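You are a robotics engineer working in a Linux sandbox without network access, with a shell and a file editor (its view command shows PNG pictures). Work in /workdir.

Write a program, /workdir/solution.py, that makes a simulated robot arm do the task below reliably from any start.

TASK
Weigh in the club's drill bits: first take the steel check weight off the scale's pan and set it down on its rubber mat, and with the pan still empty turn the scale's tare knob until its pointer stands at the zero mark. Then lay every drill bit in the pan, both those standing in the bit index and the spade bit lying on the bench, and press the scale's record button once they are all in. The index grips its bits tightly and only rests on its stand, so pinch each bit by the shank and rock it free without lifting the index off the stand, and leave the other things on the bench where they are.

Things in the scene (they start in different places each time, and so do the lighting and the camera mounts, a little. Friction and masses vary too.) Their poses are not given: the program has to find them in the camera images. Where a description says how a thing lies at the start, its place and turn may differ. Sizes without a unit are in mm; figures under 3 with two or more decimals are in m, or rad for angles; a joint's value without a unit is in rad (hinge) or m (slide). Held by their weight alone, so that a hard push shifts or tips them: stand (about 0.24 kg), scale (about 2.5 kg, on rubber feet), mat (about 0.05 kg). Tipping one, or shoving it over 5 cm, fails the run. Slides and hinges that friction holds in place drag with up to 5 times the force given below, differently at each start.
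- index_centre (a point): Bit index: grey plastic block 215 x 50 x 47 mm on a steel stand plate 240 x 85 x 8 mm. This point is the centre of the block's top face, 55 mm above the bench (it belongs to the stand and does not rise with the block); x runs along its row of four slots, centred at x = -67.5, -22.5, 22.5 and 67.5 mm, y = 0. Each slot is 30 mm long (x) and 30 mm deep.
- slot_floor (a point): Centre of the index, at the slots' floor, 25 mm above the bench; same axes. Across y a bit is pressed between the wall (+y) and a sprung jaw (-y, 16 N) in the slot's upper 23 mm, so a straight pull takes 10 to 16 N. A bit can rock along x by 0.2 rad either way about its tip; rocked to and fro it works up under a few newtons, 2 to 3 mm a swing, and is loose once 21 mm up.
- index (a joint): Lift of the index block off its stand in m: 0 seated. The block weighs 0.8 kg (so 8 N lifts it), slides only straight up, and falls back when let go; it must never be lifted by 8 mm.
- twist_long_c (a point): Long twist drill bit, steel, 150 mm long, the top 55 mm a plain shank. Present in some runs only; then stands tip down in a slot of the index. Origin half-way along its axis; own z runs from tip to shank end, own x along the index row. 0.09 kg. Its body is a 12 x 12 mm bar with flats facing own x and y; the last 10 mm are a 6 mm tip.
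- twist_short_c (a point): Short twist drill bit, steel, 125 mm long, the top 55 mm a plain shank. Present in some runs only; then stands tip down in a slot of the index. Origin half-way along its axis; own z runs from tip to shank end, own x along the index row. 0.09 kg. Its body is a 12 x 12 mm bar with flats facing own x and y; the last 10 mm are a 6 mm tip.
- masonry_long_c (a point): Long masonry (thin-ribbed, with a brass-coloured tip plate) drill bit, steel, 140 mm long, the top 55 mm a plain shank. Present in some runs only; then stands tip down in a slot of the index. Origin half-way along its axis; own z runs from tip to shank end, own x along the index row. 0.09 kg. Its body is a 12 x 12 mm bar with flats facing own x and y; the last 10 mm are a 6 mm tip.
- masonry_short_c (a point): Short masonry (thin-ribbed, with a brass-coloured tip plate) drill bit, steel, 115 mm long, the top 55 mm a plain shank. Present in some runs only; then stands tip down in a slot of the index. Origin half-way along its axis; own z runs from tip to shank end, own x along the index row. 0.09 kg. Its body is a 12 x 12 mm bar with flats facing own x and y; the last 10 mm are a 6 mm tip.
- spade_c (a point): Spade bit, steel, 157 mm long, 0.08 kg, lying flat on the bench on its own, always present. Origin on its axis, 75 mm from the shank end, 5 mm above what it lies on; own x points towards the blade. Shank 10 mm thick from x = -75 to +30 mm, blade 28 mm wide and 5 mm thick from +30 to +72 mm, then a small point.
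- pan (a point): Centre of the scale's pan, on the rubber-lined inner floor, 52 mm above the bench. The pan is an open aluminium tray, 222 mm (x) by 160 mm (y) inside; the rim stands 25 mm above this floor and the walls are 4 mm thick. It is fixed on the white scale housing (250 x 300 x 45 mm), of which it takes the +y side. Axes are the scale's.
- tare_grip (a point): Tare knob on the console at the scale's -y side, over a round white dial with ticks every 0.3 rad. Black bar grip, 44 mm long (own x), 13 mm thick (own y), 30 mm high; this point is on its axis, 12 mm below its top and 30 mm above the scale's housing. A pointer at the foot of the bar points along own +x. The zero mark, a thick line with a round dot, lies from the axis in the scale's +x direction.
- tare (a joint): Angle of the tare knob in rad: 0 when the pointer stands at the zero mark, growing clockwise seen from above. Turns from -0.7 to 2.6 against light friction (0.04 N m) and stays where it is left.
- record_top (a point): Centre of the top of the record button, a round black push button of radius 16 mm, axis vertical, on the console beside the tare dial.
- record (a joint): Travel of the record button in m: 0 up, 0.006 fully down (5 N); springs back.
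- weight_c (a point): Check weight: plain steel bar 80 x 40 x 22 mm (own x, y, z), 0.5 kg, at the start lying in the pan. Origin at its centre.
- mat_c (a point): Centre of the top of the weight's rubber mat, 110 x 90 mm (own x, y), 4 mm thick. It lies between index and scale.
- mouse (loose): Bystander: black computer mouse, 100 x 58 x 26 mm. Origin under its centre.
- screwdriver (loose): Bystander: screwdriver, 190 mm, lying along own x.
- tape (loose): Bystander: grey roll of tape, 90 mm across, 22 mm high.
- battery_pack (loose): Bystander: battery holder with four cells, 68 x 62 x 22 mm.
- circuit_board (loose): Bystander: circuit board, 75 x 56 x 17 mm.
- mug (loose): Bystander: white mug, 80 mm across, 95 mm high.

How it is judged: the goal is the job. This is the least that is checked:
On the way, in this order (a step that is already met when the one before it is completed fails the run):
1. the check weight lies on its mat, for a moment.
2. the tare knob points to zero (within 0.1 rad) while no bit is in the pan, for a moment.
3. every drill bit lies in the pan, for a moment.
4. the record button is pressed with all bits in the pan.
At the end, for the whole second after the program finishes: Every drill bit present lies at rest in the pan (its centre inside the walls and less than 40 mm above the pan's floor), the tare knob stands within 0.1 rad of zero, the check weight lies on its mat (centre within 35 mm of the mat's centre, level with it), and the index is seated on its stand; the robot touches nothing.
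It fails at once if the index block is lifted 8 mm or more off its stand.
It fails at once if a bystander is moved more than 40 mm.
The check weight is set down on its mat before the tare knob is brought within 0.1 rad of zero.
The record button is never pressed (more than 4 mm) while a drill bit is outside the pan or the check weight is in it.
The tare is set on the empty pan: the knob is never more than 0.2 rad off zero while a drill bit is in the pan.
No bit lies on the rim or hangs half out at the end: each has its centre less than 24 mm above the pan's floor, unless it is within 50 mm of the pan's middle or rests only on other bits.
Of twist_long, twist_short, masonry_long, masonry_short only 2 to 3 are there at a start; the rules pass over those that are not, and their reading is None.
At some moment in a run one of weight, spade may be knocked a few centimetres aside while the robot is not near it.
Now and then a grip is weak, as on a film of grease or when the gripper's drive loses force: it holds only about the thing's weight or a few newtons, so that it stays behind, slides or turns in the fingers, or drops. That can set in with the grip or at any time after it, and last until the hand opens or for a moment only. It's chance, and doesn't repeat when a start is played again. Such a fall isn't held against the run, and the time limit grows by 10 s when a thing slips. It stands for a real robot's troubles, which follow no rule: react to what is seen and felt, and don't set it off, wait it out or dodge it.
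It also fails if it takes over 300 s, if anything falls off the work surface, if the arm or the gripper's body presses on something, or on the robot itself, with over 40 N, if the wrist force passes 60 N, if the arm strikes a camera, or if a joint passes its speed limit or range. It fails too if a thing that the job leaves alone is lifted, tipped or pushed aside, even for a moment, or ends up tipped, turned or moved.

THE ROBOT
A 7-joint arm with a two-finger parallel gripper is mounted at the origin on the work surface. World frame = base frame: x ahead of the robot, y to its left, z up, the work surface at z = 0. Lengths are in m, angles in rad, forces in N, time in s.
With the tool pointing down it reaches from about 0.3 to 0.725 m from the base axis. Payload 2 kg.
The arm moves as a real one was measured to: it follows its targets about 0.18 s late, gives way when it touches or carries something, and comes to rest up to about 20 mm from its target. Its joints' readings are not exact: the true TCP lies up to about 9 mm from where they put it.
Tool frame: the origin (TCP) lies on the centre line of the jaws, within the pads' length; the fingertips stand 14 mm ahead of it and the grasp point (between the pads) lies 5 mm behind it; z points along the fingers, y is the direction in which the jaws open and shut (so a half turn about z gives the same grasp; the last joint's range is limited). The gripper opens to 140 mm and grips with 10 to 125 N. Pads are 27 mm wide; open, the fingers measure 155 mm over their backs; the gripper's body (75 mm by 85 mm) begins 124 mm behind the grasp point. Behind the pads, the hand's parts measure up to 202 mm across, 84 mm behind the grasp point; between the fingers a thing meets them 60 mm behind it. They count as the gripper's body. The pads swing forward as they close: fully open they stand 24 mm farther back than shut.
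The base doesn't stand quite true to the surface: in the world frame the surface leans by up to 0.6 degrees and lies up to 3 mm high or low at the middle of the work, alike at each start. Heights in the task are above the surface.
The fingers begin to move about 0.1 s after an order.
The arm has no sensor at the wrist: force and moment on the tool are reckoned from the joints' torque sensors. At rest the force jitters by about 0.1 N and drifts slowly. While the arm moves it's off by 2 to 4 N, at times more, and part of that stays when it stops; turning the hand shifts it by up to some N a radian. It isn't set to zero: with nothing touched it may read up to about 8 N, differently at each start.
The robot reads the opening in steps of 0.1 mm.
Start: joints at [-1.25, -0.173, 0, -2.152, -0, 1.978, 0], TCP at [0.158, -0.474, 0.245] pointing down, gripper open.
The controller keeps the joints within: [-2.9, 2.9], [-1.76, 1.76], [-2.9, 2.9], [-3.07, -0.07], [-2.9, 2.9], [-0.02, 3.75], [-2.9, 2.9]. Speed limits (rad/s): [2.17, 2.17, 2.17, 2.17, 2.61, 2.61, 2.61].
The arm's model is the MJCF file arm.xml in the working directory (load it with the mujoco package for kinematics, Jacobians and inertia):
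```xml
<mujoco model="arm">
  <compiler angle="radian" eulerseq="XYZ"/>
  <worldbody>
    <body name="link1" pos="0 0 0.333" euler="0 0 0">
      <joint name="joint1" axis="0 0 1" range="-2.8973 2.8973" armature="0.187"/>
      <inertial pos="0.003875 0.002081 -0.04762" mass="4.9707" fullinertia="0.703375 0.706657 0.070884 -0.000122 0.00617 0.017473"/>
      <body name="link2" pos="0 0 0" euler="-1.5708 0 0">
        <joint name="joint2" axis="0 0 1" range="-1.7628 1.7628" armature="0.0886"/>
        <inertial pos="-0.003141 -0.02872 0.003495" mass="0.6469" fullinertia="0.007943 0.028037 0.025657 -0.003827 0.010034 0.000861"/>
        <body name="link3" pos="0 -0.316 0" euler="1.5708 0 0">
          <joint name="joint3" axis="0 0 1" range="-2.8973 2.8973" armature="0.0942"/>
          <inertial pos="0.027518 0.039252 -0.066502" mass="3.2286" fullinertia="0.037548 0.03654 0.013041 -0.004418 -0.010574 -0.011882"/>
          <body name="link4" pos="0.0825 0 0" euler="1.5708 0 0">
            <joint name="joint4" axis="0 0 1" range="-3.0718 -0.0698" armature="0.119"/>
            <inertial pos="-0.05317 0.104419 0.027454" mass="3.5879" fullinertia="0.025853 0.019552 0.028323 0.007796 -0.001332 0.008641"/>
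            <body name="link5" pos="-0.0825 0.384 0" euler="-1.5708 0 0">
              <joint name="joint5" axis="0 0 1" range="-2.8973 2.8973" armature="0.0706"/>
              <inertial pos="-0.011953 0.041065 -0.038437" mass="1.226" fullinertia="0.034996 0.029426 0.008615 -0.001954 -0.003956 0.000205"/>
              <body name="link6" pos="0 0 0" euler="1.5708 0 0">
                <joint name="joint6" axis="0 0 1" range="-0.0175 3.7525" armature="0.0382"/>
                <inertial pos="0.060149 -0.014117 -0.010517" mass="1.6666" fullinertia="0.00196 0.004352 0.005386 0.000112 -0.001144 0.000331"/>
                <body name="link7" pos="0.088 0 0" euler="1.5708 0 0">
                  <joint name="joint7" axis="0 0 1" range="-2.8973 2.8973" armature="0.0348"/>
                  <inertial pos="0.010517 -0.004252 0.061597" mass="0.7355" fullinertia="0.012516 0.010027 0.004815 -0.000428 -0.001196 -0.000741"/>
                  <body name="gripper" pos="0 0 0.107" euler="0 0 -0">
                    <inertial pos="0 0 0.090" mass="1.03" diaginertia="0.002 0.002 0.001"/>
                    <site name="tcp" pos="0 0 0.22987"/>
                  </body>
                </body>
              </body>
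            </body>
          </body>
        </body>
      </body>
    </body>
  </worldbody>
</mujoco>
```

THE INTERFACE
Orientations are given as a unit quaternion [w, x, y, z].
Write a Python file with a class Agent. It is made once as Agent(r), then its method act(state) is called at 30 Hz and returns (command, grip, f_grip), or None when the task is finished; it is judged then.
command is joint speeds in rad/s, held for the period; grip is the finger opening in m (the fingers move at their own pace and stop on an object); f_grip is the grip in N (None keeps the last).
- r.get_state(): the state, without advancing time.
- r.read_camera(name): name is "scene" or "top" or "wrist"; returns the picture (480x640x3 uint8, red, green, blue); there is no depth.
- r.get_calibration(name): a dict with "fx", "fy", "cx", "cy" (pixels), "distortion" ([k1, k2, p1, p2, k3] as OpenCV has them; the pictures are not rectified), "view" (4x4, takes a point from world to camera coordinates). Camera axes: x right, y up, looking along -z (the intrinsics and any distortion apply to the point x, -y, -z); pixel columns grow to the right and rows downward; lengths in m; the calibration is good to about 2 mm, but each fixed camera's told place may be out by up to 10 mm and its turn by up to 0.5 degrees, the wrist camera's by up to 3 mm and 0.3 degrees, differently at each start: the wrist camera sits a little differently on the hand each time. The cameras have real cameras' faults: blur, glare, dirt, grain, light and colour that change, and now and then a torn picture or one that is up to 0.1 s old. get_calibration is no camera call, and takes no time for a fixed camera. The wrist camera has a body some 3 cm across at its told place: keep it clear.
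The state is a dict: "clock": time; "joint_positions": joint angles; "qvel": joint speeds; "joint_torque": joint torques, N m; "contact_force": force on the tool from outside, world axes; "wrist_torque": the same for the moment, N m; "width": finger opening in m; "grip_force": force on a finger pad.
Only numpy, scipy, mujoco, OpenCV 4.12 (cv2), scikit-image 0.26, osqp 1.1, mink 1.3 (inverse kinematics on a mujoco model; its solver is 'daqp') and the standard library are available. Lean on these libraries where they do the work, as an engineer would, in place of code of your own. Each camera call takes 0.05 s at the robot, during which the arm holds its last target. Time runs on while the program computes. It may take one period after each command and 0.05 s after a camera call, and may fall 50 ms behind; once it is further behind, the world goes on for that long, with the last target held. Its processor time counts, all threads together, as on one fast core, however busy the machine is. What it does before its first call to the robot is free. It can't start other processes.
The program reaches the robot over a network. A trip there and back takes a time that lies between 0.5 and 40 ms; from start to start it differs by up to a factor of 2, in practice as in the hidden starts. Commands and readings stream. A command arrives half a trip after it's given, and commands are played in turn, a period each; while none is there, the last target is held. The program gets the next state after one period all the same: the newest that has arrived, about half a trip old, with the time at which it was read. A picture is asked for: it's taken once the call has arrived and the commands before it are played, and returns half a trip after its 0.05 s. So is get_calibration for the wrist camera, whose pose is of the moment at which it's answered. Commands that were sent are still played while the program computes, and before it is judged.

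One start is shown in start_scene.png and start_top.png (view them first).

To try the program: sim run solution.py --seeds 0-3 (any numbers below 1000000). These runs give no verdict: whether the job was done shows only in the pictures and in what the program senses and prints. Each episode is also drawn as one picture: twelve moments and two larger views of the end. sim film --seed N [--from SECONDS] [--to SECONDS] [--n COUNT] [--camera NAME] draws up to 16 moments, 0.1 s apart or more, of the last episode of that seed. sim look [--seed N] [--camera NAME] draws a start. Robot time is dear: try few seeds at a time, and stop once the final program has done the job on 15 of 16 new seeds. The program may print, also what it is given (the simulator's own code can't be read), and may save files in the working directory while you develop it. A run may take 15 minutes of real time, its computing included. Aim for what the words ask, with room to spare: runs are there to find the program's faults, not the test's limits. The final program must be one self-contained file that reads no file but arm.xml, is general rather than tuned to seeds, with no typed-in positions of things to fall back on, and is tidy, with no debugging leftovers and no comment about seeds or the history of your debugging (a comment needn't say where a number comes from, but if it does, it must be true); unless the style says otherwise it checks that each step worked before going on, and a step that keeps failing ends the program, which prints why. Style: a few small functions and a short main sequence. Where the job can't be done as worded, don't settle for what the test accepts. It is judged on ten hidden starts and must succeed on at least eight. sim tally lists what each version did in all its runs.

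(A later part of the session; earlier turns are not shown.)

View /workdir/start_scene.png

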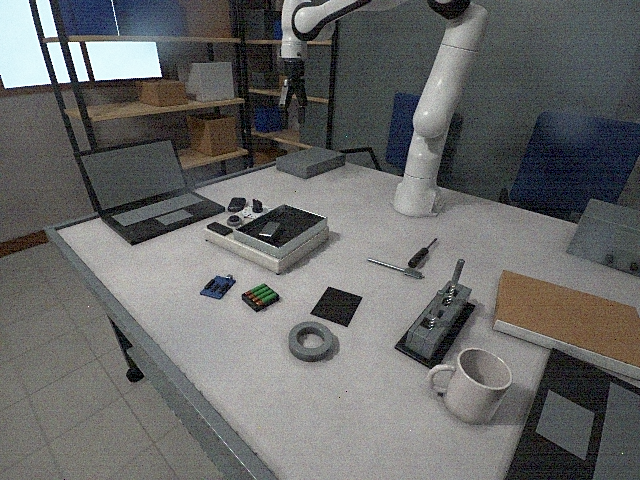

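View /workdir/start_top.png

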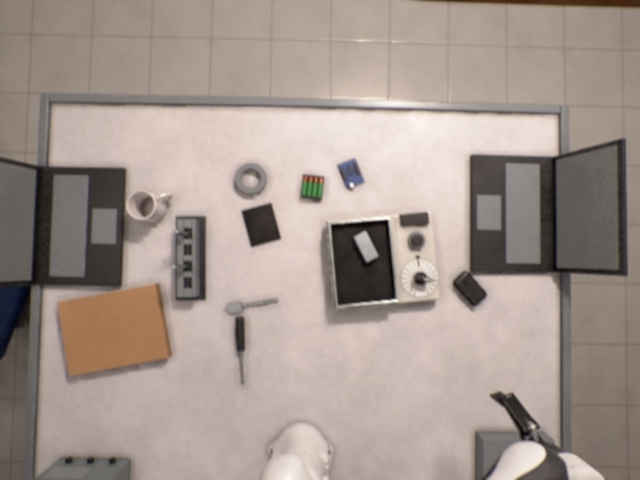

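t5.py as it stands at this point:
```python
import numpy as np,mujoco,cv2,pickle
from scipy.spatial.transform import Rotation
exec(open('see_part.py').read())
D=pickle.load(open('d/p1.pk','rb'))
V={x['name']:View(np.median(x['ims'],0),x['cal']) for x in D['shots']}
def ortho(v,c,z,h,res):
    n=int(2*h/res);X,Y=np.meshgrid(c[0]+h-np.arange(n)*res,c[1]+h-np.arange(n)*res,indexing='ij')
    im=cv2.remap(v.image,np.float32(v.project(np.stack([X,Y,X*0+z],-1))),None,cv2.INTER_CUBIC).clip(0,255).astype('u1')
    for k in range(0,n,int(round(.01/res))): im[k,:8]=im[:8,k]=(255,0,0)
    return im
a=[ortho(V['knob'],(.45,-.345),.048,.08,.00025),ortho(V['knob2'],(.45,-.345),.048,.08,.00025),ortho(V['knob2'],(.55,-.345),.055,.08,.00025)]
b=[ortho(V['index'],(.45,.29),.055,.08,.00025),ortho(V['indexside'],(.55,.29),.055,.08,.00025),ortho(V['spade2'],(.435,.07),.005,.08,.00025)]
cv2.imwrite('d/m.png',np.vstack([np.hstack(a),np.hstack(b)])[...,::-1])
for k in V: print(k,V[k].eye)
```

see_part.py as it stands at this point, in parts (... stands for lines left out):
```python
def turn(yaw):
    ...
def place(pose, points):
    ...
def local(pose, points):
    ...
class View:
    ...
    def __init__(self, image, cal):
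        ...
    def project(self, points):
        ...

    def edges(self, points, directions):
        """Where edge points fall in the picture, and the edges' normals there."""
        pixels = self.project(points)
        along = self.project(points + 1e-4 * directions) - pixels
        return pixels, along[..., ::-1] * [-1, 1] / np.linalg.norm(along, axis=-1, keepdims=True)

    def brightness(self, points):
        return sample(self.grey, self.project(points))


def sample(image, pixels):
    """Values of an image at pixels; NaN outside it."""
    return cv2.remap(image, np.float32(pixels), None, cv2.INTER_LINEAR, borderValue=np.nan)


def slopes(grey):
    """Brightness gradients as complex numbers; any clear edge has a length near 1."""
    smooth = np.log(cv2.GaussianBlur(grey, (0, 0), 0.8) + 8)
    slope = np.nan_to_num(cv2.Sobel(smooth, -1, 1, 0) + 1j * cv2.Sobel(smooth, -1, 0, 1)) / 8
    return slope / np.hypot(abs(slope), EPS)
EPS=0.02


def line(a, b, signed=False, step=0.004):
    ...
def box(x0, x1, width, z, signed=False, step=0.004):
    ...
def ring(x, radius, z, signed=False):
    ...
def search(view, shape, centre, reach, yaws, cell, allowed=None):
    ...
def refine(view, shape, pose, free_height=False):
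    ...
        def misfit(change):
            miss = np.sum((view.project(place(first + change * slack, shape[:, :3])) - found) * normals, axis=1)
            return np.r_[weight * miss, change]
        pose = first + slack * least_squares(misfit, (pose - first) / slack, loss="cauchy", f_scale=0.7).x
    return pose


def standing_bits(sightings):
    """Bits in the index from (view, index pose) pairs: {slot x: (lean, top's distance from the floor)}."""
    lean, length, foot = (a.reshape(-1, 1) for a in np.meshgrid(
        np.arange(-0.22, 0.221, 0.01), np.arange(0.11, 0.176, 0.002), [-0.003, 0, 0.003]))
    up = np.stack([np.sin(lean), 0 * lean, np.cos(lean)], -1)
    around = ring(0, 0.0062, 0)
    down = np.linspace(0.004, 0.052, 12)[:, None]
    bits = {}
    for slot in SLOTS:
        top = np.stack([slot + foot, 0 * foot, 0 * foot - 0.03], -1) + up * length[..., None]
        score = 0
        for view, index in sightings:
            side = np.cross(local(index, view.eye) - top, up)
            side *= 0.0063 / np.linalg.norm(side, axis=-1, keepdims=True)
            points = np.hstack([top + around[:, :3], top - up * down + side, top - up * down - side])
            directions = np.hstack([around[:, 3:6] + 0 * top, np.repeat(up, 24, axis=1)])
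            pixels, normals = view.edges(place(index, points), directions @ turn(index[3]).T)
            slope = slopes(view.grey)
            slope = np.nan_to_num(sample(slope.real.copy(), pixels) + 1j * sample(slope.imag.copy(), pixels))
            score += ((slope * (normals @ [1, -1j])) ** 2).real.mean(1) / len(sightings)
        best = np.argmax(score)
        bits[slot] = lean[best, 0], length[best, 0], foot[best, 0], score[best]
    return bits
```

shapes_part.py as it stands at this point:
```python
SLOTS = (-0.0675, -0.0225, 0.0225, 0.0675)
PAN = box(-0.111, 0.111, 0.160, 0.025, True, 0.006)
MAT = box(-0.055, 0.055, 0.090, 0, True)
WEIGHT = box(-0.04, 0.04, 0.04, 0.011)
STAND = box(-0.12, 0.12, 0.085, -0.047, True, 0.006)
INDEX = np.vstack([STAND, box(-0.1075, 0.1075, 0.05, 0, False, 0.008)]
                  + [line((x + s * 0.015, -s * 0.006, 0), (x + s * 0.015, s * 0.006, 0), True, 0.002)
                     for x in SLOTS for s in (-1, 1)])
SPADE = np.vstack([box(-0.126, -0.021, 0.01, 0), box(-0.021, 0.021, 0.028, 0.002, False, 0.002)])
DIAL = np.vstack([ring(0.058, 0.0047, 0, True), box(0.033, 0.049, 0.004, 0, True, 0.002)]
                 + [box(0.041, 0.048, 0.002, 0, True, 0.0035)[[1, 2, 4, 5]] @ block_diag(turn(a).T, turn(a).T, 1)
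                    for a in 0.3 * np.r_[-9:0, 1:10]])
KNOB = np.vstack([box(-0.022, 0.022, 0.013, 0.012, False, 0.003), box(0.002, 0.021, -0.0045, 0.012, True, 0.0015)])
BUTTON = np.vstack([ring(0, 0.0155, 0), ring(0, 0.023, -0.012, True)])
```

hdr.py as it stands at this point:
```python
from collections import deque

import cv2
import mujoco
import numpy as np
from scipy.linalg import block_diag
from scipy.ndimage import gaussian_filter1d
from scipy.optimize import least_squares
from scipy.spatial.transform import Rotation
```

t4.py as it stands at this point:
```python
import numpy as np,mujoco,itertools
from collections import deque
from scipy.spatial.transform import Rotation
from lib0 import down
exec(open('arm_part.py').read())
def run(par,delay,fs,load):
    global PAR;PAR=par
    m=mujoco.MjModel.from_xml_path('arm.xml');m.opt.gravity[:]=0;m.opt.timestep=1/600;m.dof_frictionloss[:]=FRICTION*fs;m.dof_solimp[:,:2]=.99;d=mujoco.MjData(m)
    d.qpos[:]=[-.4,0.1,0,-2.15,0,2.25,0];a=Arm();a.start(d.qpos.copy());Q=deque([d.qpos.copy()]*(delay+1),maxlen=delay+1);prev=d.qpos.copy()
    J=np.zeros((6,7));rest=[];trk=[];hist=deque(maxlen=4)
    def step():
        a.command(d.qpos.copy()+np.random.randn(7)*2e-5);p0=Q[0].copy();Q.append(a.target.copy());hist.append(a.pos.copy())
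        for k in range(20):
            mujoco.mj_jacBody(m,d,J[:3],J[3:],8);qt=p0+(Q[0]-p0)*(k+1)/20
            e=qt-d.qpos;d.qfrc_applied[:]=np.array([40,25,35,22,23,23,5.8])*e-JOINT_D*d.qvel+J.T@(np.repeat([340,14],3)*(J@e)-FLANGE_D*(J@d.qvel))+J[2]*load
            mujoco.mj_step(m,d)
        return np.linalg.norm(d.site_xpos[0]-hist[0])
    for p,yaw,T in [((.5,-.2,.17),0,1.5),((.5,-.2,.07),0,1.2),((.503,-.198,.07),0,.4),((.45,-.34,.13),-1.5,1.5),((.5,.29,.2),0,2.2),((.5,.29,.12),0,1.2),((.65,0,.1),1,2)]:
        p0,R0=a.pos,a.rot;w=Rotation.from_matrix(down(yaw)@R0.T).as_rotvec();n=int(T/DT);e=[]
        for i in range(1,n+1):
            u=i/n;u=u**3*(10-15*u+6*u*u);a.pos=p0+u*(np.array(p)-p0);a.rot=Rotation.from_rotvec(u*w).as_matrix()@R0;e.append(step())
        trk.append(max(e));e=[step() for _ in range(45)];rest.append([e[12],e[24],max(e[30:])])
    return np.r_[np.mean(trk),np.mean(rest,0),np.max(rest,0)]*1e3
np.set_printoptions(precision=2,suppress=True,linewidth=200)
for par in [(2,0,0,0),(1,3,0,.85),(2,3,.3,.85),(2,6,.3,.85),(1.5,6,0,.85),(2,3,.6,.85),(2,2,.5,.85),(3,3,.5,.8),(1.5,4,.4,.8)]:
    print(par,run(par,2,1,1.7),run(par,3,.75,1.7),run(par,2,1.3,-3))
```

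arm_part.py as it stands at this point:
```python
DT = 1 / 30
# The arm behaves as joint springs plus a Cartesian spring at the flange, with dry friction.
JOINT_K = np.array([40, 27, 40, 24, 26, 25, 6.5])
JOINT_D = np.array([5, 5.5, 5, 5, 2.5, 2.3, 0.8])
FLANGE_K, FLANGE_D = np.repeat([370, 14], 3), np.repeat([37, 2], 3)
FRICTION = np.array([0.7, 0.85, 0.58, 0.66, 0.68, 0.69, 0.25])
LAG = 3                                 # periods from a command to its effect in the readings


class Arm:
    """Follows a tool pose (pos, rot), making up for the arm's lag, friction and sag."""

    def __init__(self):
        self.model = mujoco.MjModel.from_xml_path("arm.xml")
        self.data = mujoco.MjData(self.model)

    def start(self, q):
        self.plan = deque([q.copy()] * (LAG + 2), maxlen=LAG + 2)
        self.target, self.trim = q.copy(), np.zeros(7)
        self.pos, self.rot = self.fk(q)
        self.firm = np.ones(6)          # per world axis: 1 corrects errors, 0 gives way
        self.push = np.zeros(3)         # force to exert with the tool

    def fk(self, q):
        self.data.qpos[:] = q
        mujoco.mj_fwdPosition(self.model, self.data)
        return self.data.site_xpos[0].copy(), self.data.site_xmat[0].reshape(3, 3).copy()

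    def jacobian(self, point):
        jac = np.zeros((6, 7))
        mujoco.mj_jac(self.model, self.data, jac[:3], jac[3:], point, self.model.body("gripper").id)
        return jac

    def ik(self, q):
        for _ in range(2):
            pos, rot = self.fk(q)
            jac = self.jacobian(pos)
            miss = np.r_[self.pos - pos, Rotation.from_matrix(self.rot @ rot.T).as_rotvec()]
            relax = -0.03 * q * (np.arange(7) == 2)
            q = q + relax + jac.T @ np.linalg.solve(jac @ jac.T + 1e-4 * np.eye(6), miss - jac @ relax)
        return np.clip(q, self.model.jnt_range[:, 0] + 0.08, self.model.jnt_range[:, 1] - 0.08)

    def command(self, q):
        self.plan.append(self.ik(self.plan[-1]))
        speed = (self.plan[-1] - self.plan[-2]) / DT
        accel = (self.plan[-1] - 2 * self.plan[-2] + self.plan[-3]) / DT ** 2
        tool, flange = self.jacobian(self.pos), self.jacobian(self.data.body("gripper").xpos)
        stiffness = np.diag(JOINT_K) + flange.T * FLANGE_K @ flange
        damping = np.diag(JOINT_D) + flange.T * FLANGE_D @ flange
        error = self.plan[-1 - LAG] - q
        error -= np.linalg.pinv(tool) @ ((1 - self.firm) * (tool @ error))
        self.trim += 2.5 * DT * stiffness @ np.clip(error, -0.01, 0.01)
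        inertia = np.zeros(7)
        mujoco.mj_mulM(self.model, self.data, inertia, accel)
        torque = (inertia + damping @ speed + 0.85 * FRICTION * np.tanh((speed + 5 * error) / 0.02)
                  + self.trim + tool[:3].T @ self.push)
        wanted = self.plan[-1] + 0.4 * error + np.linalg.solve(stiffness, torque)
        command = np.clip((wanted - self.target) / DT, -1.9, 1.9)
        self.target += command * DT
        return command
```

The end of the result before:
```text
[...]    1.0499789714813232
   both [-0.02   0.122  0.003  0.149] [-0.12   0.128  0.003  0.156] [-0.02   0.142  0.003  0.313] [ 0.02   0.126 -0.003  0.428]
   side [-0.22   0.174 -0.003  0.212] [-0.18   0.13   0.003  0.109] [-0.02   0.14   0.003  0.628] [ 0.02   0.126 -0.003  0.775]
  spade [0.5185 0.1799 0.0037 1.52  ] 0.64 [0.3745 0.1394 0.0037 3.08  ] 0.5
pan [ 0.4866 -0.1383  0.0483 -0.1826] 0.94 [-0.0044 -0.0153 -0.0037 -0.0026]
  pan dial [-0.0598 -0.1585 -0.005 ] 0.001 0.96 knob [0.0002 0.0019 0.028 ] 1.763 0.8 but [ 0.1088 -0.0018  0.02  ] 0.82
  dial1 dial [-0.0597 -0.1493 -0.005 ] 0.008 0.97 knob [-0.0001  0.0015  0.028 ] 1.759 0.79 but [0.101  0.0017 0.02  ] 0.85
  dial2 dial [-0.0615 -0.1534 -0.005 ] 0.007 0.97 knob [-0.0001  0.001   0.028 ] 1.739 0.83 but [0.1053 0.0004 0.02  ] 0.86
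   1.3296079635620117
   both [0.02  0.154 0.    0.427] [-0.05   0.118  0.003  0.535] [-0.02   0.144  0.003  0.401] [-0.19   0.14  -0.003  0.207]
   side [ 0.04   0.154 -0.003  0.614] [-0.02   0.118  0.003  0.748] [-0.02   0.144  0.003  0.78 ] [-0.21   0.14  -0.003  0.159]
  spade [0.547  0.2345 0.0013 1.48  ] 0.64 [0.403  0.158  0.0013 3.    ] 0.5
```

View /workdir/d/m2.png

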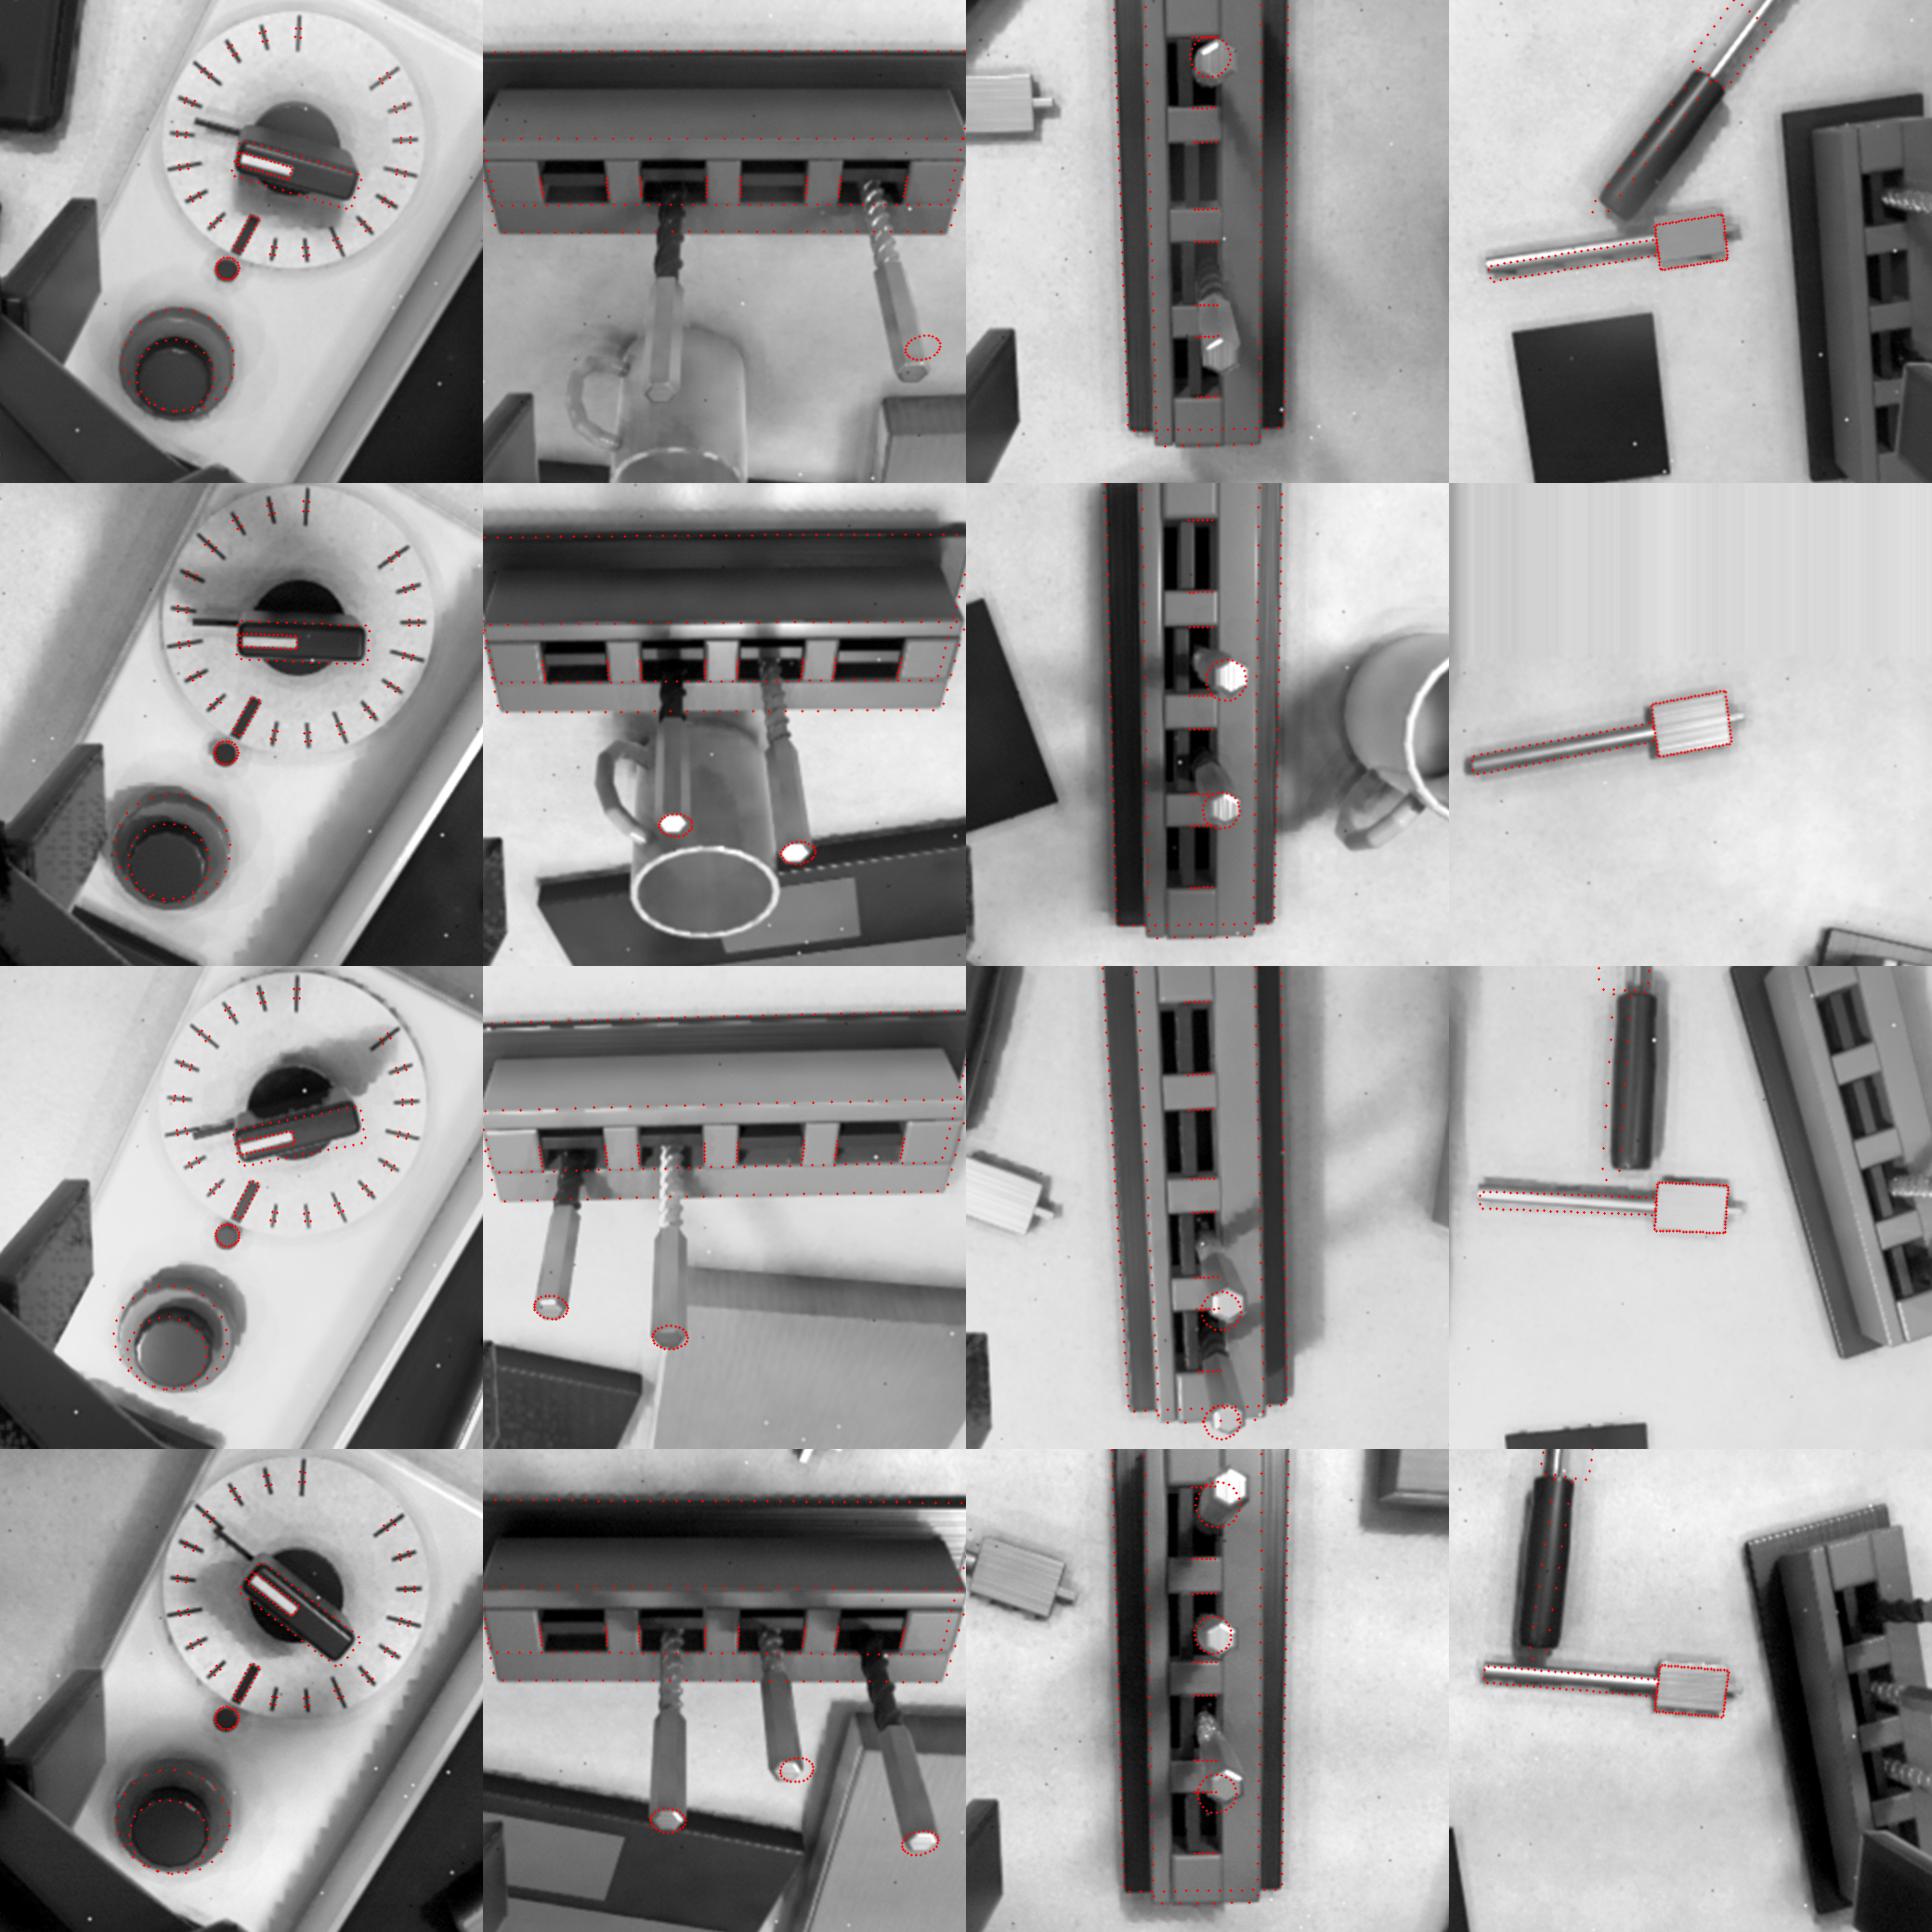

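```bash
cd /workdir; python - <<'E'
s=open('see_part.py').read()
s=s.replace("EPS)\nEPS=0.02","0.02)")
s=s[:s.index('def standing_bits')]+'''def standing_bits(sightings):
    """The bits in the index, from (view, index pose) pairs: (slot x, lean, length above the floor) each."""
    lean, length = (a.reshape(-1, 1, 1) for a in np.meshgrid(np.arange(-0.24, 0.241, 0.01), np.arange(0.11, 0.176, 0.002)))
    up = np.sin(lean) * [1, 0, 0] + np.cos(lean) * [0, 0, 1]
    cap = ring(0, 0.0058, 0)
    heights = 0.036 + (length - 0.04) * np.linspace(0, 1, 16)[:, None]
    bits = []
    for slot in SLOTS:
        floor = np.array([slot, 0, -0.03])
        score = 0
        for view, index in sightings:
            side = np.cross(local(index, view.eye) - floor, up)
            side *= 0.006 / np.linalg.norm(side, axis=-1, keepdims=True)
            points = floor + np.hstack([up * length + cap[:, :3], up * heights + side, up * heights - side])
            directions = np.hstack([cap[:, 3:6] + 0 * up, np.repeat(up, 32, axis=1)])
            pixels, normals = view.edges(place(index, points), directions @ turn(index[3]).T)
            slope = slopes(view.grey)
            slope = np.nan_to_num(sample(slope.real.copy(), pixels) + 1j * sample(slope.imag.copy(), pixels))
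            score += ((slope * (normals @ [1, -1j])) ** 2).real.mean(1) / len(sightings)
        best = np.argmax(score)
        print("  slot", slot, round(lean[best].item(),2), round(length[best].item(),3), round(score[best],2))
        if score[best] > 0.3:
            bits.append((slot, lean[best].item(), length[best].item()))
    return bits


def clutter(view, pose, xs, ys):
    """How uneven a patch of a surface looks."""
    return np.nanstd(view.brightness(place(pose, np.dstack(np.meshgrid(xs, ys, 0)))))
'''
s=s.replace('''    def brightness(self, points):
        return sample(self.grey, self.project(points))
''','''    def brightness(self, points):
        return sample(self.grey, self.project(points))

    def without(self, mask):
        view = copy(self)
        view.grey = np.where(mask, np.float32(np.nan), self.grey)
        return view

    def without_black(self):
        """The picture without its wide dark things, such as fingers, mat and the screwdriver's handle."""
        wide = cv2.morphologyEx(self.grey, cv2.MORPH_CLOSE, np.ones((11, 11)))
        return self.without(wide < 0.45 * np.percentile(wide, 70))
''')
open('see_part.py','w').write(s)
s=open('shapes_part.py').read().replace("ring(0, 0.0155, 0), ring(0, 0.023, -0.012, True)","ring(0, 0.016, 0), ring(0, 0.0245, -0.016, True)").replace("box(0.002, 0.021, -0.0045","box(0.0015, 0.0205, -0.0045")
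open('shapes_part.py','w').write(s)
s=open('hdr.py').read().replace("import deque\n","import deque\nfrom copy import copy\n")
open('hdr.py','w').write(s)
s=open('arm_part.py').read().replace("        self.push = np.zeros(3)         # force to exert with the tool\n","").replace('''        torque = (inertia + damping @ speed + 0.85 * FRICTION * np.tanh((speed + 5 * error) / 0.02)
                  + self.trim + tool[:3].T @ self.push)''','''        torque = inertia + damping @ speed + 0.85 * FRICTION * np.tanh((speed + 5 * error) / 0.02) + self.trim''')
s=s.replace('''        self.pos, self.rot = self.fk(q)
''','''        self.pos, rot = self.fk(q)
        self.yaw, self.tilt = np.arctan2(rot[1, 0], rot[0, 0]), 0.0
''').replace('''    def ik(self, q):
''','''    def ik(self, q):
        wanted = Rotation.from_euler("ZYX", [self.yaw, -self.tilt, np.pi]).as_matrix()
''').replace("self.rot @ rot.T","wanted @ rot.T").replace('"""Follows a tool pose (pos, rot), making','"""Follows a tool pose (pos, yaw, tilt from straight down), making')
open('arm_part.py','w').write(s)
E
cat > job_part.py <<'E'
TIPS = 0.014                            # fingertips ahead of the TCP
CRUISE = 0.22                           # TCP height that clears the standing bits
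PINCH = 0.028                           # length of shank between the pads
LANES = (-0.048, -0.016, 0.016, 0.048)  # where bits go, across the pan
UP = np.array([0, 0, 1.0])


class Miss(Exception):
    """A step did not work; it may on another try."""


def expect(condition, why):
    if not condition:
        raise Miss(why)


def wrap(angle, period=2 * np.pi):
    return (angle + period / 2) % period - period / 2


def handy(yaw, point):
    """Of a grasp's two yaws, the one that leaves the last joint nearer its middle."""
    bearing = np.arctan2(point[1], point[0])
    return bearing + wrap(yaw - bearing, np.pi)


def locate(view, shape, guess, reach, swing, name, free_height=False, least=0.55):
    """The pose of a shape near a guess, turned by up to `swing` from it."""
    size = np.linalg.norm(shape[:, :2], axis=1).max()
    cell = min(size / 60, 0.0015) + 0.0002
    yaws = guess[3] + np.linspace(-swing, swing, 2 * int(swing * size / cell / 1.3) + 1)
    pose, score = search(view, shape, guess, reach, yaws, cell)
    print("  found", name, np.round(pose, 4), round(score, 2))
    expect(score > least, f"cannot see the {name}")
    return refine(view, shape, pose, free_height)


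class Hand:
    """Moves, grips and pictures. Whatever takes time is a generator that yields once a period."""

    def __init__(self, robot):
        self.robot, self.arm = robot, Arm()
        self.state = None
        self.opening, self.squeeze = 0.14, 40
        self.held = 0.0                 # the fingers have lost their load if they shut to less than this
        self.mount_error = np.zeros(3)  # of the wrist camera, in the tool frame
        self.forces = deque(maxlen=6)

    def lift_force(self):
        return np.mean(self.forces)

    def wait(self, seconds=DT):
        for _ in range(round(seconds / DT)):
            yield
            self.forces.append(self.state["contact_force"][2])
            expect(self.state["width"] >= self.held, "it slipped from the fingers")

    def where(self):
        return self.arm.fk(self.state["joint_positions"])

    def move(self, pos, yaw=None, tilt=0.0, speed=0.3):
        arm = self.arm
        start = np.r_[arm.pos, arm.yaw, arm.tilt]
        change = np.r_[pos, arm.yaw if yaw is None else yaw, tilt] - start
        seconds = 0.5 + max(np.linalg.norm(change[:3]) / speed, abs(change[3]) / 1.0, abs(change[4]) / 0.6)
        for share in ramp(seconds):
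            now = start + share * change
            arm.pos, arm.yaw, arm.tilt = now[:3], now[3], now[4]
            yield from self.wait()

    def settle(self):
        yield from self.wait(0.2)
        for _ in range(30):
            if np.linalg.norm(self.where()[0] - self.arm.pos) < 0.001 and abs(self.state["qvel"]).max() < 0.015:
                return
            yield from self.wait()

    def travel(self, pos, yaw, tilt=0.0, height=CRUISE):
        """Up, across and down."""
        if self.arm.pos[2] < height - 0.02:
            yield from self.move(np.r_[self.arm.pos[:2], height], tilt=self.arm.tilt)
        if pos[2] < height - 0.02:
            yield from self.move(np.r_[pos[:2], height], yaw, tilt)
        yield from self.move(pos, yaw, tilt)
        yield from self.settle()

    def picture(self, camera="wrist"):
        image = np.median([self.robot.read_camera(camera) for _ in range(3)], axis=0)
        cal = dict(self.robot.get_calibration(camera))
        if camera == "wrist":
            shift = np.eye(4)
            shift[:3, 3] = -self.where()[1] @ self.mount_error
            cal["view"] = cal["view"] @ shift
        return View(image, cal)

    def look(self, pos, yaw, tilt=0.0, height=CRUISE, opening=0.14):
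        self.opening = opening
        yield from self.travel(pos, yaw, tilt, height)
        return self.picture()

    def fingers(self, opening):
        self.opening, self.held = opening, 0.0
        yield from self.wait(0.3)
        for _ in range(60):
            before = self.state["width"]
            yield from self.wait(0.1)
            if abs(self.state["width"] - before) < 0.0003:
                return

    def grasp(self, width, squeeze):
        self.squeeze = 15
        yield from self.fingers(0.0)
        self.squeeze = squeeze
        yield from self.wait(0.3)
        print("  grasp", self.state["width"], self.state["grip_force"])
        expect(abs(self.state["width"] - width) < 0.004, "the fingers did not close on it")
        self.held = width / 2

    def release(self, gap=0.012):
        yield from self.fingers(self.state["width"] + gap)
        self.arm.firm = np.ones(6)

    def touch_down(self, lowest, force=4.0):
        """Sinks until the tool is pushed back by `force`; returns the TCP's height there."""
        yield from self.settle()
        yield from self.wait(0.2)
        free, trim = self.lift_force(), self.arm.trim.copy()
        while self.lift_force() - free < force:
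            expect(self.arm.pos[2] > lowest, "felt nothing underneath")
            self.arm.pos = self.arm.pos - UP * 0.015 * DT
            yield from self.wait()
        height = self.where()[0][2]
        print("  touch", round(height, 4), "lowest", round(lowest, 4), "ref", round(self.arm.pos[2], 4))
        self.arm.trim = trim
        yield from self.move(np.r_[self.arm.pos[:2], height + 0.001])
        return height


def ramp(seconds):
    u = np.arange(1, int(seconds / DT) + 1) / int(seconds / DT)
    return u ** 3 * (10 - 15 * u + 6 * u * u)


class Job(Hand):
    """The steps of the weigh-in. Poses are (x, y, z, yaw)."""

    def find_fixtures(self):
        top = self.picture("top")
        pan, a = search(top, PAN, (0.55, -0.15, 0.052), (0.22, 0.25), np.arange(-0.8, 0.8, 0.04), 0.003)
        index, b = search(top, STAND, (0.55, 0.22, 0.055), (0.22, 0.22), np.arange(-1, 1, 0.04), 0.003)
        mat, c = search(top, MAT, (0.55, (pan[1] + index[1]) / 2, 0.004), (0.25, 0.15), np.arange(0, np.pi, 0.08), 0.003)
        expect(min(a, b, c) > 0.5, "cannot see the scale, the index and the mat")
        view = yield from self.look(place(pan, (0.02, 0, 0.13)), pan[3])
        self.pan = locate(view, PAN, pan, 0.045, 0.08, "pan", free_height=True)
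        offset = np.r_[(self.pan - pan)[:3], 0]
        self.index, self.mat = index + offset, mat + offset

    def look_in_pan(self, height=CRUISE):
        view = yield from self.look(place(self.pan, (0.02, 0, 0.13)), self.pan[3], height=height)
        self.pan = locate(view, PAN, self.pan, 0.01, 0.03, "pan", free_height=True)
        return view

    def move_weight(self):
        view = yield from self.look_in_pan(0.15)
        weight = locate(view, WEIGHT, self.pan + [0, 0, 0.011, 0], (0.1, 0.08), np.pi / 2, "weight")
        self.opening = 0.058
        yield from self.travel(weight[:3] + UP * 0.05, handy(weight[3], weight), height=0)
        yield from self.move(weight[:3] + UP * (TIPS - 0.007), speed=0.08)
        yield from self.settle()
        yield from self.grasp(0.04, 60)
        yield from self.travel(self.mat[:3] + UP * (TIPS + 0.02), handy(self.mat[3], self.mat), height=self.pan[2] + 0.06)
        yield from self.touch_down(self.mat[2] - 0.005)
        yield from self.release()
        yield from self.move(self.arm.pos + UP * 0.06)
        view = yield from self.look(self.mat[:3] + UP * 0.12, self.arm.yaw, height=0, opening=0.09)
        self.mat = locate(view, MAT, self.mat, 0.025, 0.1, "mat")
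        weight = locate(view, WEIGHT, self.mat + [0, 0, 0.011, 0], 0.06, np.pi / 2, "weight")
        print("  weight on mat", local(self.mat, weight[:3]))

    def read_dial(self, yaw, height=0):
        view = yield from self.look(self.dial[:3] + UP * 0.095, yaw, height=height, opening=0.12)
        dial = locate(view, DIAL, self.dial, 0.015, 0.04, "dial")
        return dial, locate(view, KNOB, dial + [0, 0, 0.028, 0], 0.0025, np.pi, "knob")

    def calibrate_camera(self):
        """Two looks at the dial, with only the hand turned, show how the camera sits on it."""
        view = yield from self.look_in_pan()
        self.dial = locate(view, DIAL, np.r_[place(self.pan, (0, -0.15, -0.005)), self.pan[3]], (0.1, 0.03), 0.03, "dial")
        seen = []
        for side in (1, -1):
            dial, _ = yield from self.read_dial(np.arctan2(self.dial[1], self.dial[0]) + side)
            seen.append((dial[:2], self.where()[1][:2, :2]))
        self.mount_error[:2] += np.linalg.solve(seen[0][1] - seen[1][1], seen[1][0] - seen[0][0])
        print("  mount", self.mount_error)

    def set_tare(self):
        dial, knob = yield from self.read_dial(self.arm.yaw)
        angle = wrap(dial[3] - knob[3] - 1) + 1
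        yaw = handy(knob[3] + angle / 2, dial) - angle / 2
        dial, knob = yield from self.read_dial(yaw)
        yield from self.fingers(0.03)
        yield from self.move(dial[:3] + UP * 0.065, yaw + wrap(knob[3] - yaw, np.pi))
        yield from self.settle()
        yield from self.move(dial[:3] + UP * (0.021 + TIPS), speed=0.06)
        yield from self.settle()
        self.arm.firm = np.array([0, 0, 1, 1, 1, 1])
        yield from self.grasp(0.013, 30)
        yield from self.move(self.arm.pos, yaw + angle + wrap(dial[3] - yaw - angle, np.pi))
        yield from self.wait(0.6)
        yield from self.release()
        yield from self.move(self.arm.pos + UP * 0.04, speed=0.15)
        dial, knob = yield from self.read_dial(self.arm.yaw)
        print("  tare", angle, "->", wrap(dial[3] - knob[3]))
        expect(abs(wrap(dial[3] - knob[3])) < 0.05, "the pointer is off zero")

    def free_lane(self, view):
        xs, ys = np.arange(-0.09, 0.09, 0.002), np.arange(-0.018, 0.018, 0.002)
        return min(LANES, key=lambda y: clutter(view, self.pan, xs, y + ys))

    def load_spade(self):
        self.pan_view = yield from self.look_in_pan(0.15)
        middle = (self.pan[1] + self.index[1]) / 2 + 0.03
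        bench = self.pan[2] - 0.052
        found = []
        for x in (0.52, 0.67):
            view = yield from self.look(np.array([x, middle, 0.26]), 0.0)
            found.append(search(view.without_black(), SPADE, (x - 0.04, middle, bench + 0.005), (0.17, 0.17), np.arange(0, 2 * np.pi, 0.04), 0.0015,
                                lambda p: (local(self.pan, p)[..., 1] > 0.11) & (local(self.index, p)[..., 1] < -0.05)))
        print("  spade", found)
        spade, score = max(found, key=lambda f: f[1])
        middle = place(spade, (-0.05, 0, 0))
        view = yield from self.look(middle + UP * 0.1, handy(spade[3], middle), opening=0.08)
        spade = locate(view, SPADE, spade, 0.015, 0.08, "spade", least=0.45)
        beside = np.r_[-0.024:-0.009:0.001, 0.01:0.025:0.001]
        along = min(np.arange(-0.11, -0.039, 0.005),
                    key=lambda x: clutter(view, spade, x + np.arange(-0.02, 0.021, 0.001), beside) / np.median(view.grey) + abs(x + 0.047))
        print("  along", along)
        point = place(spade, (along, 0, 0))
        yaw = handy(spade[3], point)
        yield from self.fingers(0.024)
        yield from self.move(point + UP * (TIPS + 0.015), yaw)
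        yield from self.touch_down(point[2] - 0.01)
        yield from self.grasp(0.01, 60)
        ahead = (along + 0.047) * np.cos(yaw - spade[3])
        spot = place(self.pan, (ahead, self.free_lane(self.pan_view), TIPS + 0.015))
        yield from self.travel(spot, self.pan[3], height=self.pan[2] + 0.06)
        yield from self.touch_down(self.pan[2] - 0.005)
        yield from self.release()
        yield from self.move(self.arm.pos + UP * 0.05)
        self.pan_view = yield from self.look_in_pan(0)

    def see_bits(self):
        sightings = []
        for x in (-0.06, 0.04):
            view = yield from self.look(place(self.index, (x, -0.06, 0.17)), self.index[3] + np.pi / 2, 0.55)
            sightings.append((view, locate(view, INDEX, self.index, 0.03, 0.08, "index", free_height=True, least=0.45)))
        return standing_bits(sightings)

    def pull_bit(self, slot, lean, length):
        view = yield from self.look(place(self.index, (slot, 0, 0.165)), self.index[3])
        self.index = locate(view, INDEX, self.index, 0.025, 0.06, "index", free_height=True)
        reach = length - PINCH + TIPS

        def on_bit(angle, rise):
            return place(self.index, (slot + reach * np.sin(angle), 0, rise - 0.03 + reach * np.cos(angle)))
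        yield from self.fingers(0.034)
        yield from self.move(on_bit(lean, PINCH + 0.01), self.index[3], -lean)
        yield from self.settle()
        yield from self.move(on_bit(lean, 0), tilt=-lean, speed=0.08)
        yield from self.settle()
        yield from self.wait(0.2)
        free = self.lift_force()
        self.arm.firm = np.array([0, 0, 1, 0, 0, 0])
        yield from self.grasp(0.012, 60)
        rise, clock = 0.0, 0.0
        self.tag = "rock"
        while rise < 0.05:
            clock += DT
            expect(clock < 35, "the bit does not come loose")
            pull = free - self.lift_force()
            top_speed = 0.003 if rise < 0.022 else 0.012
            rise = max(0, rise + DT * np.clip(0.003 * (4.5 - pull), -0.01, top_speed))
            fade = min(clock / 0.8, 1)
            angle = (1 - fade) * lean + fade * 0.15 * np.sin(2 * np.pi * clock / 1.6)
            self.arm.pos, self.arm.tilt = on_bit(angle, rise), -angle
            self.extra = (rise, pull, angle)
            yield from self.wait()
        self.tag = ""
        print("  rocked", clock)
        self.arm.firm = np.ones(6)
        yield from self.move(on_bit(0, 0.072))
        yield from self.move(self.arm.pos + turn(self.index[3]) @ [0, -0.05, 0])
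        return reach

    def lay_bit(self, reach):
        lane = self.free_lane(self.pan_view)
        tip = (reach + 0.014) / 2

        def on_arc(angle):
            return place(self.pan, (tip - reach * np.sin(angle), lane, 0.006 + reach * np.cos(angle)))
        yield from self.move(on_arc(0.5) + UP * 0.045, self.pan[3], 0.5)
        yield from self.move(on_arc(0.5), tilt=0.5, speed=0.1)
        self.squeeze = 10
        self.tag = "lay"
        yield from self.wait(0.3)
        last = np.arccos((TIPS - 0.003) / reach)
        for share in ramp(3.0):
            self.arm.pos, self.arm.tilt = on_arc(0.5 + share * (last - 0.5)), 0.5 * (1 - share)
            yield from self.wait()
        yield from self.wait(0.3)
        self.tag = ""
        yield from self.release()
        yield from self.move(self.arm.pos + UP * 0.05)
        self.pan_view = yield from self.look_in_pan(0)

    def load_bit(self):
        bits = yield from self.see_bits()
        if bits:
            reach = yield from self.pull_bit(*max(bits, key=lambda bit: bit[2]))
            yield from self.lay_bit(reach)
        return len(bits)

    def press_record(self):
        guess = np.r_[place(self.dial, (0.1, 0, 0.02)), self.dial[3]]
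        view = yield from self.look(place(guess, (0.03, 0, 0.08)), guess[3])
        button = locate(view, BUTTON, guess, 0.03, 0, "button")
        yield from self.fingers(0)
        yield from self.move(button[:3] + UP * (TIPS + 0.012))
        height = yield from self.touch_down(button[2] - 0.02, 11)
        print("  button depth", button[2] + TIPS - height)
        yield from self.move(self.arm.pos + UP * 0.1)

    def attempt(self, step):
        for _ in range(3):
            try:
                print(step.__name__, round(self.state["clock"], 1))
                return (yield from step())
            except Miss as miss:
                why = f"{step.__name__}: {miss}"
                print(why)
                yield from self.release()
                yield from self.move(np.r_[self.arm.pos[:2], CRUISE], speed=0.15)
        raise Miss(why)

    def run(self):
        try:
            for step in (self.find_fixtures, self.move_weight, self.calibrate_camera, self.set_tare, self.load_spade):
                yield from self.attempt(step)
            while (yield from self.attempt(self.load_bit)):
                pass
            yield from self.attempt(self.press_record)
            print("done")
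        except Miss as miss:
            print("giving up,", miss)


class Agent:
    def __init__(self, r):
        cv2.setNumThreads(1)
        self.job, self.steps = Job(r), None

    def act(self, state):
        job = self.job
        job.state = state
        if self.steps is None:
            job.arm.start(state["joint_positions"])
            self.steps = job.run()
        if next(self.steps, "finished"):
            return None
        return job.arm.command(state["joint_positions"]), job.opening, job.squeeze
E
cat > dbg_part.py <<'E'


import pickle as _pk, time as _time
np.set_printoptions(precision=4, suppress=True)
_pic = Hand.picture
_shots, _log = [], []
def _picture(self, camera="wrist"):
    v = _pic(self, camera)
    _shots.append(dict(t=self.state["clock"], im=np.round(v.grey).astype("u1"), cal=v.cal, q=self.state["joint_positions"]))
    return v
Hand.picture = _picture
_A = Agent
class Agent(_A):
    def act(self, st):
        j = self.job
        try:
            out = _A.act(self, st)
        except Exception:
            import traceback; print(traceback.format_exc()); out = None
        _log.append(dict(st, pos=j.arm.pos.copy(), yaw=j.arm.yaw, tilt=j.arm.tilt, tag=getattr(j, "tag", ""), extra=getattr(j, "extra", None), squeeze=j.squeeze, held=j.held))
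        if out is None or len(_log) % 600 == 0:
            if out is None: _pk.dump(dict(shots=_shots, log=_log), open("/workdir/d/last.pk", "wb"))
        return out
E
cat > go.sh <<'E'
#!/bin/bash
cd /workdir
{ cat hdr.py; cat arm_part.py; echo; echo; cat see_part.py; echo; echo; cat shapes_part.py; echo; cat job_part.py dbg_part.py; } > dev.py
for s in "$@"; do rm -f d/last.pk; sim run dev.py --seeds $s | tee d/out$s.txt; [ -f d/last.pk ] && mv d/last.pk d/run$s.pk; done
E
chmod +x go.sh; ./go.sh 0
```

```text
seed 0: ran (259.13 s, 4.73 s of it while the program computed)
  peaks (forces smoothed over 0.04 s; joint_speed as a share of its limit): {'wrist_N': 22.45, 'joint_speed': 0.75}
  printed:
    find_fixtures 0.0
      found pan [ 0.4965 -0.2073  0.052   0.02  ] 0.99
    move_weight 4.2
      found pan [ 0.4978 -0.2059  0.0484  0.0099] 0.99
      found weight [ 0.5059 -0.2026  0.0585  0.1785] 0.91
      grasp 0.037164 60.47554798077499
      touch 0.0208 lowest -0.0046 ref 0.0149
      found mat [0.5965 0.1303 0.0004 0.4333] 0.99
      found weight [0.5969 0.1255 0.0114 0.3826] 0.92
      weight on mat [-0.002 -0.006  0.011]
    calibrate_camera 19.3
      found pan [ 0.4975 -0.2054  0.0475  0.0102] 0.99
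      found dial [ 0.4392 -0.3653  0.0426  0.01  ] 0.92
      found dial [ 0.4355 -0.3576  0.0426  0.0122] 0.93
      found knob [ 0.4362 -0.3573  0.0706 -1.3223] 0.76
      found dial [ 0.4355 -0.3614  0.0426  0.0122] 0.93
      found knob [ 0.4365 -0.3592  0.0706 -1.3878] 0.75
      mount [-0.0017  0.0008  0.    ]
    set_tare 30.3
      found dial [ 0.4343 -0.3589  0.0426  0.0122] 0.93
      found knob [ 0.4358 -0.3576  0.0706 -1.3537] 0.76
      found dial [ 0.4343 -0.3589  0.0426  0.0122] 0.92
      found knob [ 0.4342 -0.358   0.0706 -1.2875] 0.79
      grasp 0.011286000000000001 35.39836585521698
      found dial [ 0.4343 -0.3601  0.0426  0.0122] 0.9
      found knob [ 0.4335 -0.3584  0.0706 -0.0198] 0.8
      tare 1.342587236990754 -> 0.017559944767527647
    load_spade 40.7
      found pan [ 0.4958 -0.207   0.0476  0.01  ] 1.0
      spade [(array([0.4305, 0.106 , 0.0006, 1.52  ]), 0.7105563879013062), (array([ 0.7605, -0.08  ,  0.0006,  3.2   ]), 0.368513286113739)]
      found spade [0.4254 0.1162 0.0006 1.56  ] 0.78
      along -0.07999999999999997
      touch 0.0123 lowest -0.0094 ref 0.0106
      grasp 0.005928 61.733674672888
    load_spade: the fingers did not close on it
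    load_spade 60.7
      found pan [ 0.4954 -0.207   0.0476  0.0078] 0.99
      spade [(array([0.429 , 0.1063, 0.0005, 1.56  ]), 0.6926769018173218), (array([ 0.7605, -0.0797,  0.0005,  3.2   ]), 0.3703746795654297)]
      found spade [0.4273 0.1165 0.0005 1.56  ] 0.82
      along -0.07999999999999997
      touch 0.0123 lowest -0.0095 ref 0.011
      grasp 0.005928 61.60491651431755
    load_spade: the fingers did not close on it
    load_spade 81.7
      found pan [ 0.4954 -0.2064  0.0475  0.0095] 0.99
      spade [(array([0.4305, 0.1064, 0.0005, 1.6   ]), 0.7489297986030579), (array([ 0.7605, -0.0796,  0.0005,  3.2   ]), 0.3718121349811554)]
      found spade [0.4271 0.1166 0.0005 1.54  ] 0.81
      along -0.07999999999999997
      touch 0.0123 lowest -0.0095 ref 0.0095
      grasp 0.008436 24.421676842903253
      touch 0.0669 lowest 0.0425 ref 0.064
      found pan [ 0.4954 -0.2063  0.0475  0.0092] 0.99
    load_bit 109.6
      found index [0.4927 0.2794 0.0514 0.1   ] 0.73
      found index [0.4944 0.2794 0.0514 0.1   ] 0.71
      slot -0.0675 0.0 0.116 0.64
      slot -0.0225 0.22 0.148 0.02
      slot 0.0225 0.0 0.142 0.51
      slot 0.0675 -0.01 0.128 0.61
      found index [0.5012 0.2811 0.0514 0.08  ] 0.92
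      grasp 0.011856 3.6170263588428497
    load_bit: it slipped from the fingers
    load_bit 126.9
      found index [0.4926 0.2768 0.0537 0.0682] 0.73
      found index [0.4943 0.2768 0.0537 0.0882] 0.71
      slot -0.0675 0.0 0.116 0.64
      slot -0.0225 0.19 0.144 0.1
      slot 0.0225 -0.12 0.142 0.49
      slot 0.0675 -0.01 0.128 0.6
      found index [0.5011 0.2802 0.0537 0.0682] 0.91
      grasp 0.009006 63.82954222150147
      rocked 12.166666666666634
      found pan [ 0.4955 -0.2066  0.0476  0.0088] 0.99
    load_bit 163.1
      found index [0.4926 0.2739 0.0538 0.0843] 0.76
      found index [0.4943 0.2722 0.0538 0.0843] 0.73
      slot -0.0675 0.0 0.116 0.63
      slot -0.0225 0.24 0.112 0.02
      slot 0.0225 0.24 0.164 0.09
      slot 0.0675 -0.01 0.128 0.61
      found index [0.5011 0.2756 0.0538 0.0843] 0.96
      grasp 0.008892 63.952407063916326
      rocked 13.499999999999963
      found pan [ 0.495  -0.2068  0.0472  0.0085] 0.99
    load_bit 199.6
      found index [0.492  0.2699 0.0543 0.059 ] 0.77
      found index [0.4937 0.2699 0.0543 0.079 ] 0.76
      slot -0.0675 0.0 0.116 0.7
      slot -0.0225 0.24 0.112 0.04
      slot 0.0225 0.17 0.158 0.07
      slot 0.0675 0.12 0.16 0.1
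      found index [0.5005 0.275  0.0543 0.079 ] 0.93
      grasp 0.009006 63.613025173544884
      rocked 18.466666666666743
      found pan [ 0.4965 -0.2062  0.0473  0.0094] 0.99
    load_bit 241.7
      found index [0.4904 0.2643 0.0552 0.0982] 0.79
      found index [0.4938 0.2626 0.0552 0.1182] 0.74
      slot -0.0675 -0.24 0.124 0.01
      slot -0.0225 0.24 0.172 0.02
      slot 0.0225 0.05 0.166 0.1
      slot 0.0675 -0.22 0.17 0.11
    press_record 247.0
      found button [ 0.5387 -0.3621  0.0626  0.0122] 0.81
      touch 0.0713 lowest 0.0426 ref 0.0616
      button depth 0.005323837517396637
    done
seed 0 drawn, picture: /workdir/pics/film_12_0.png
1 run
```

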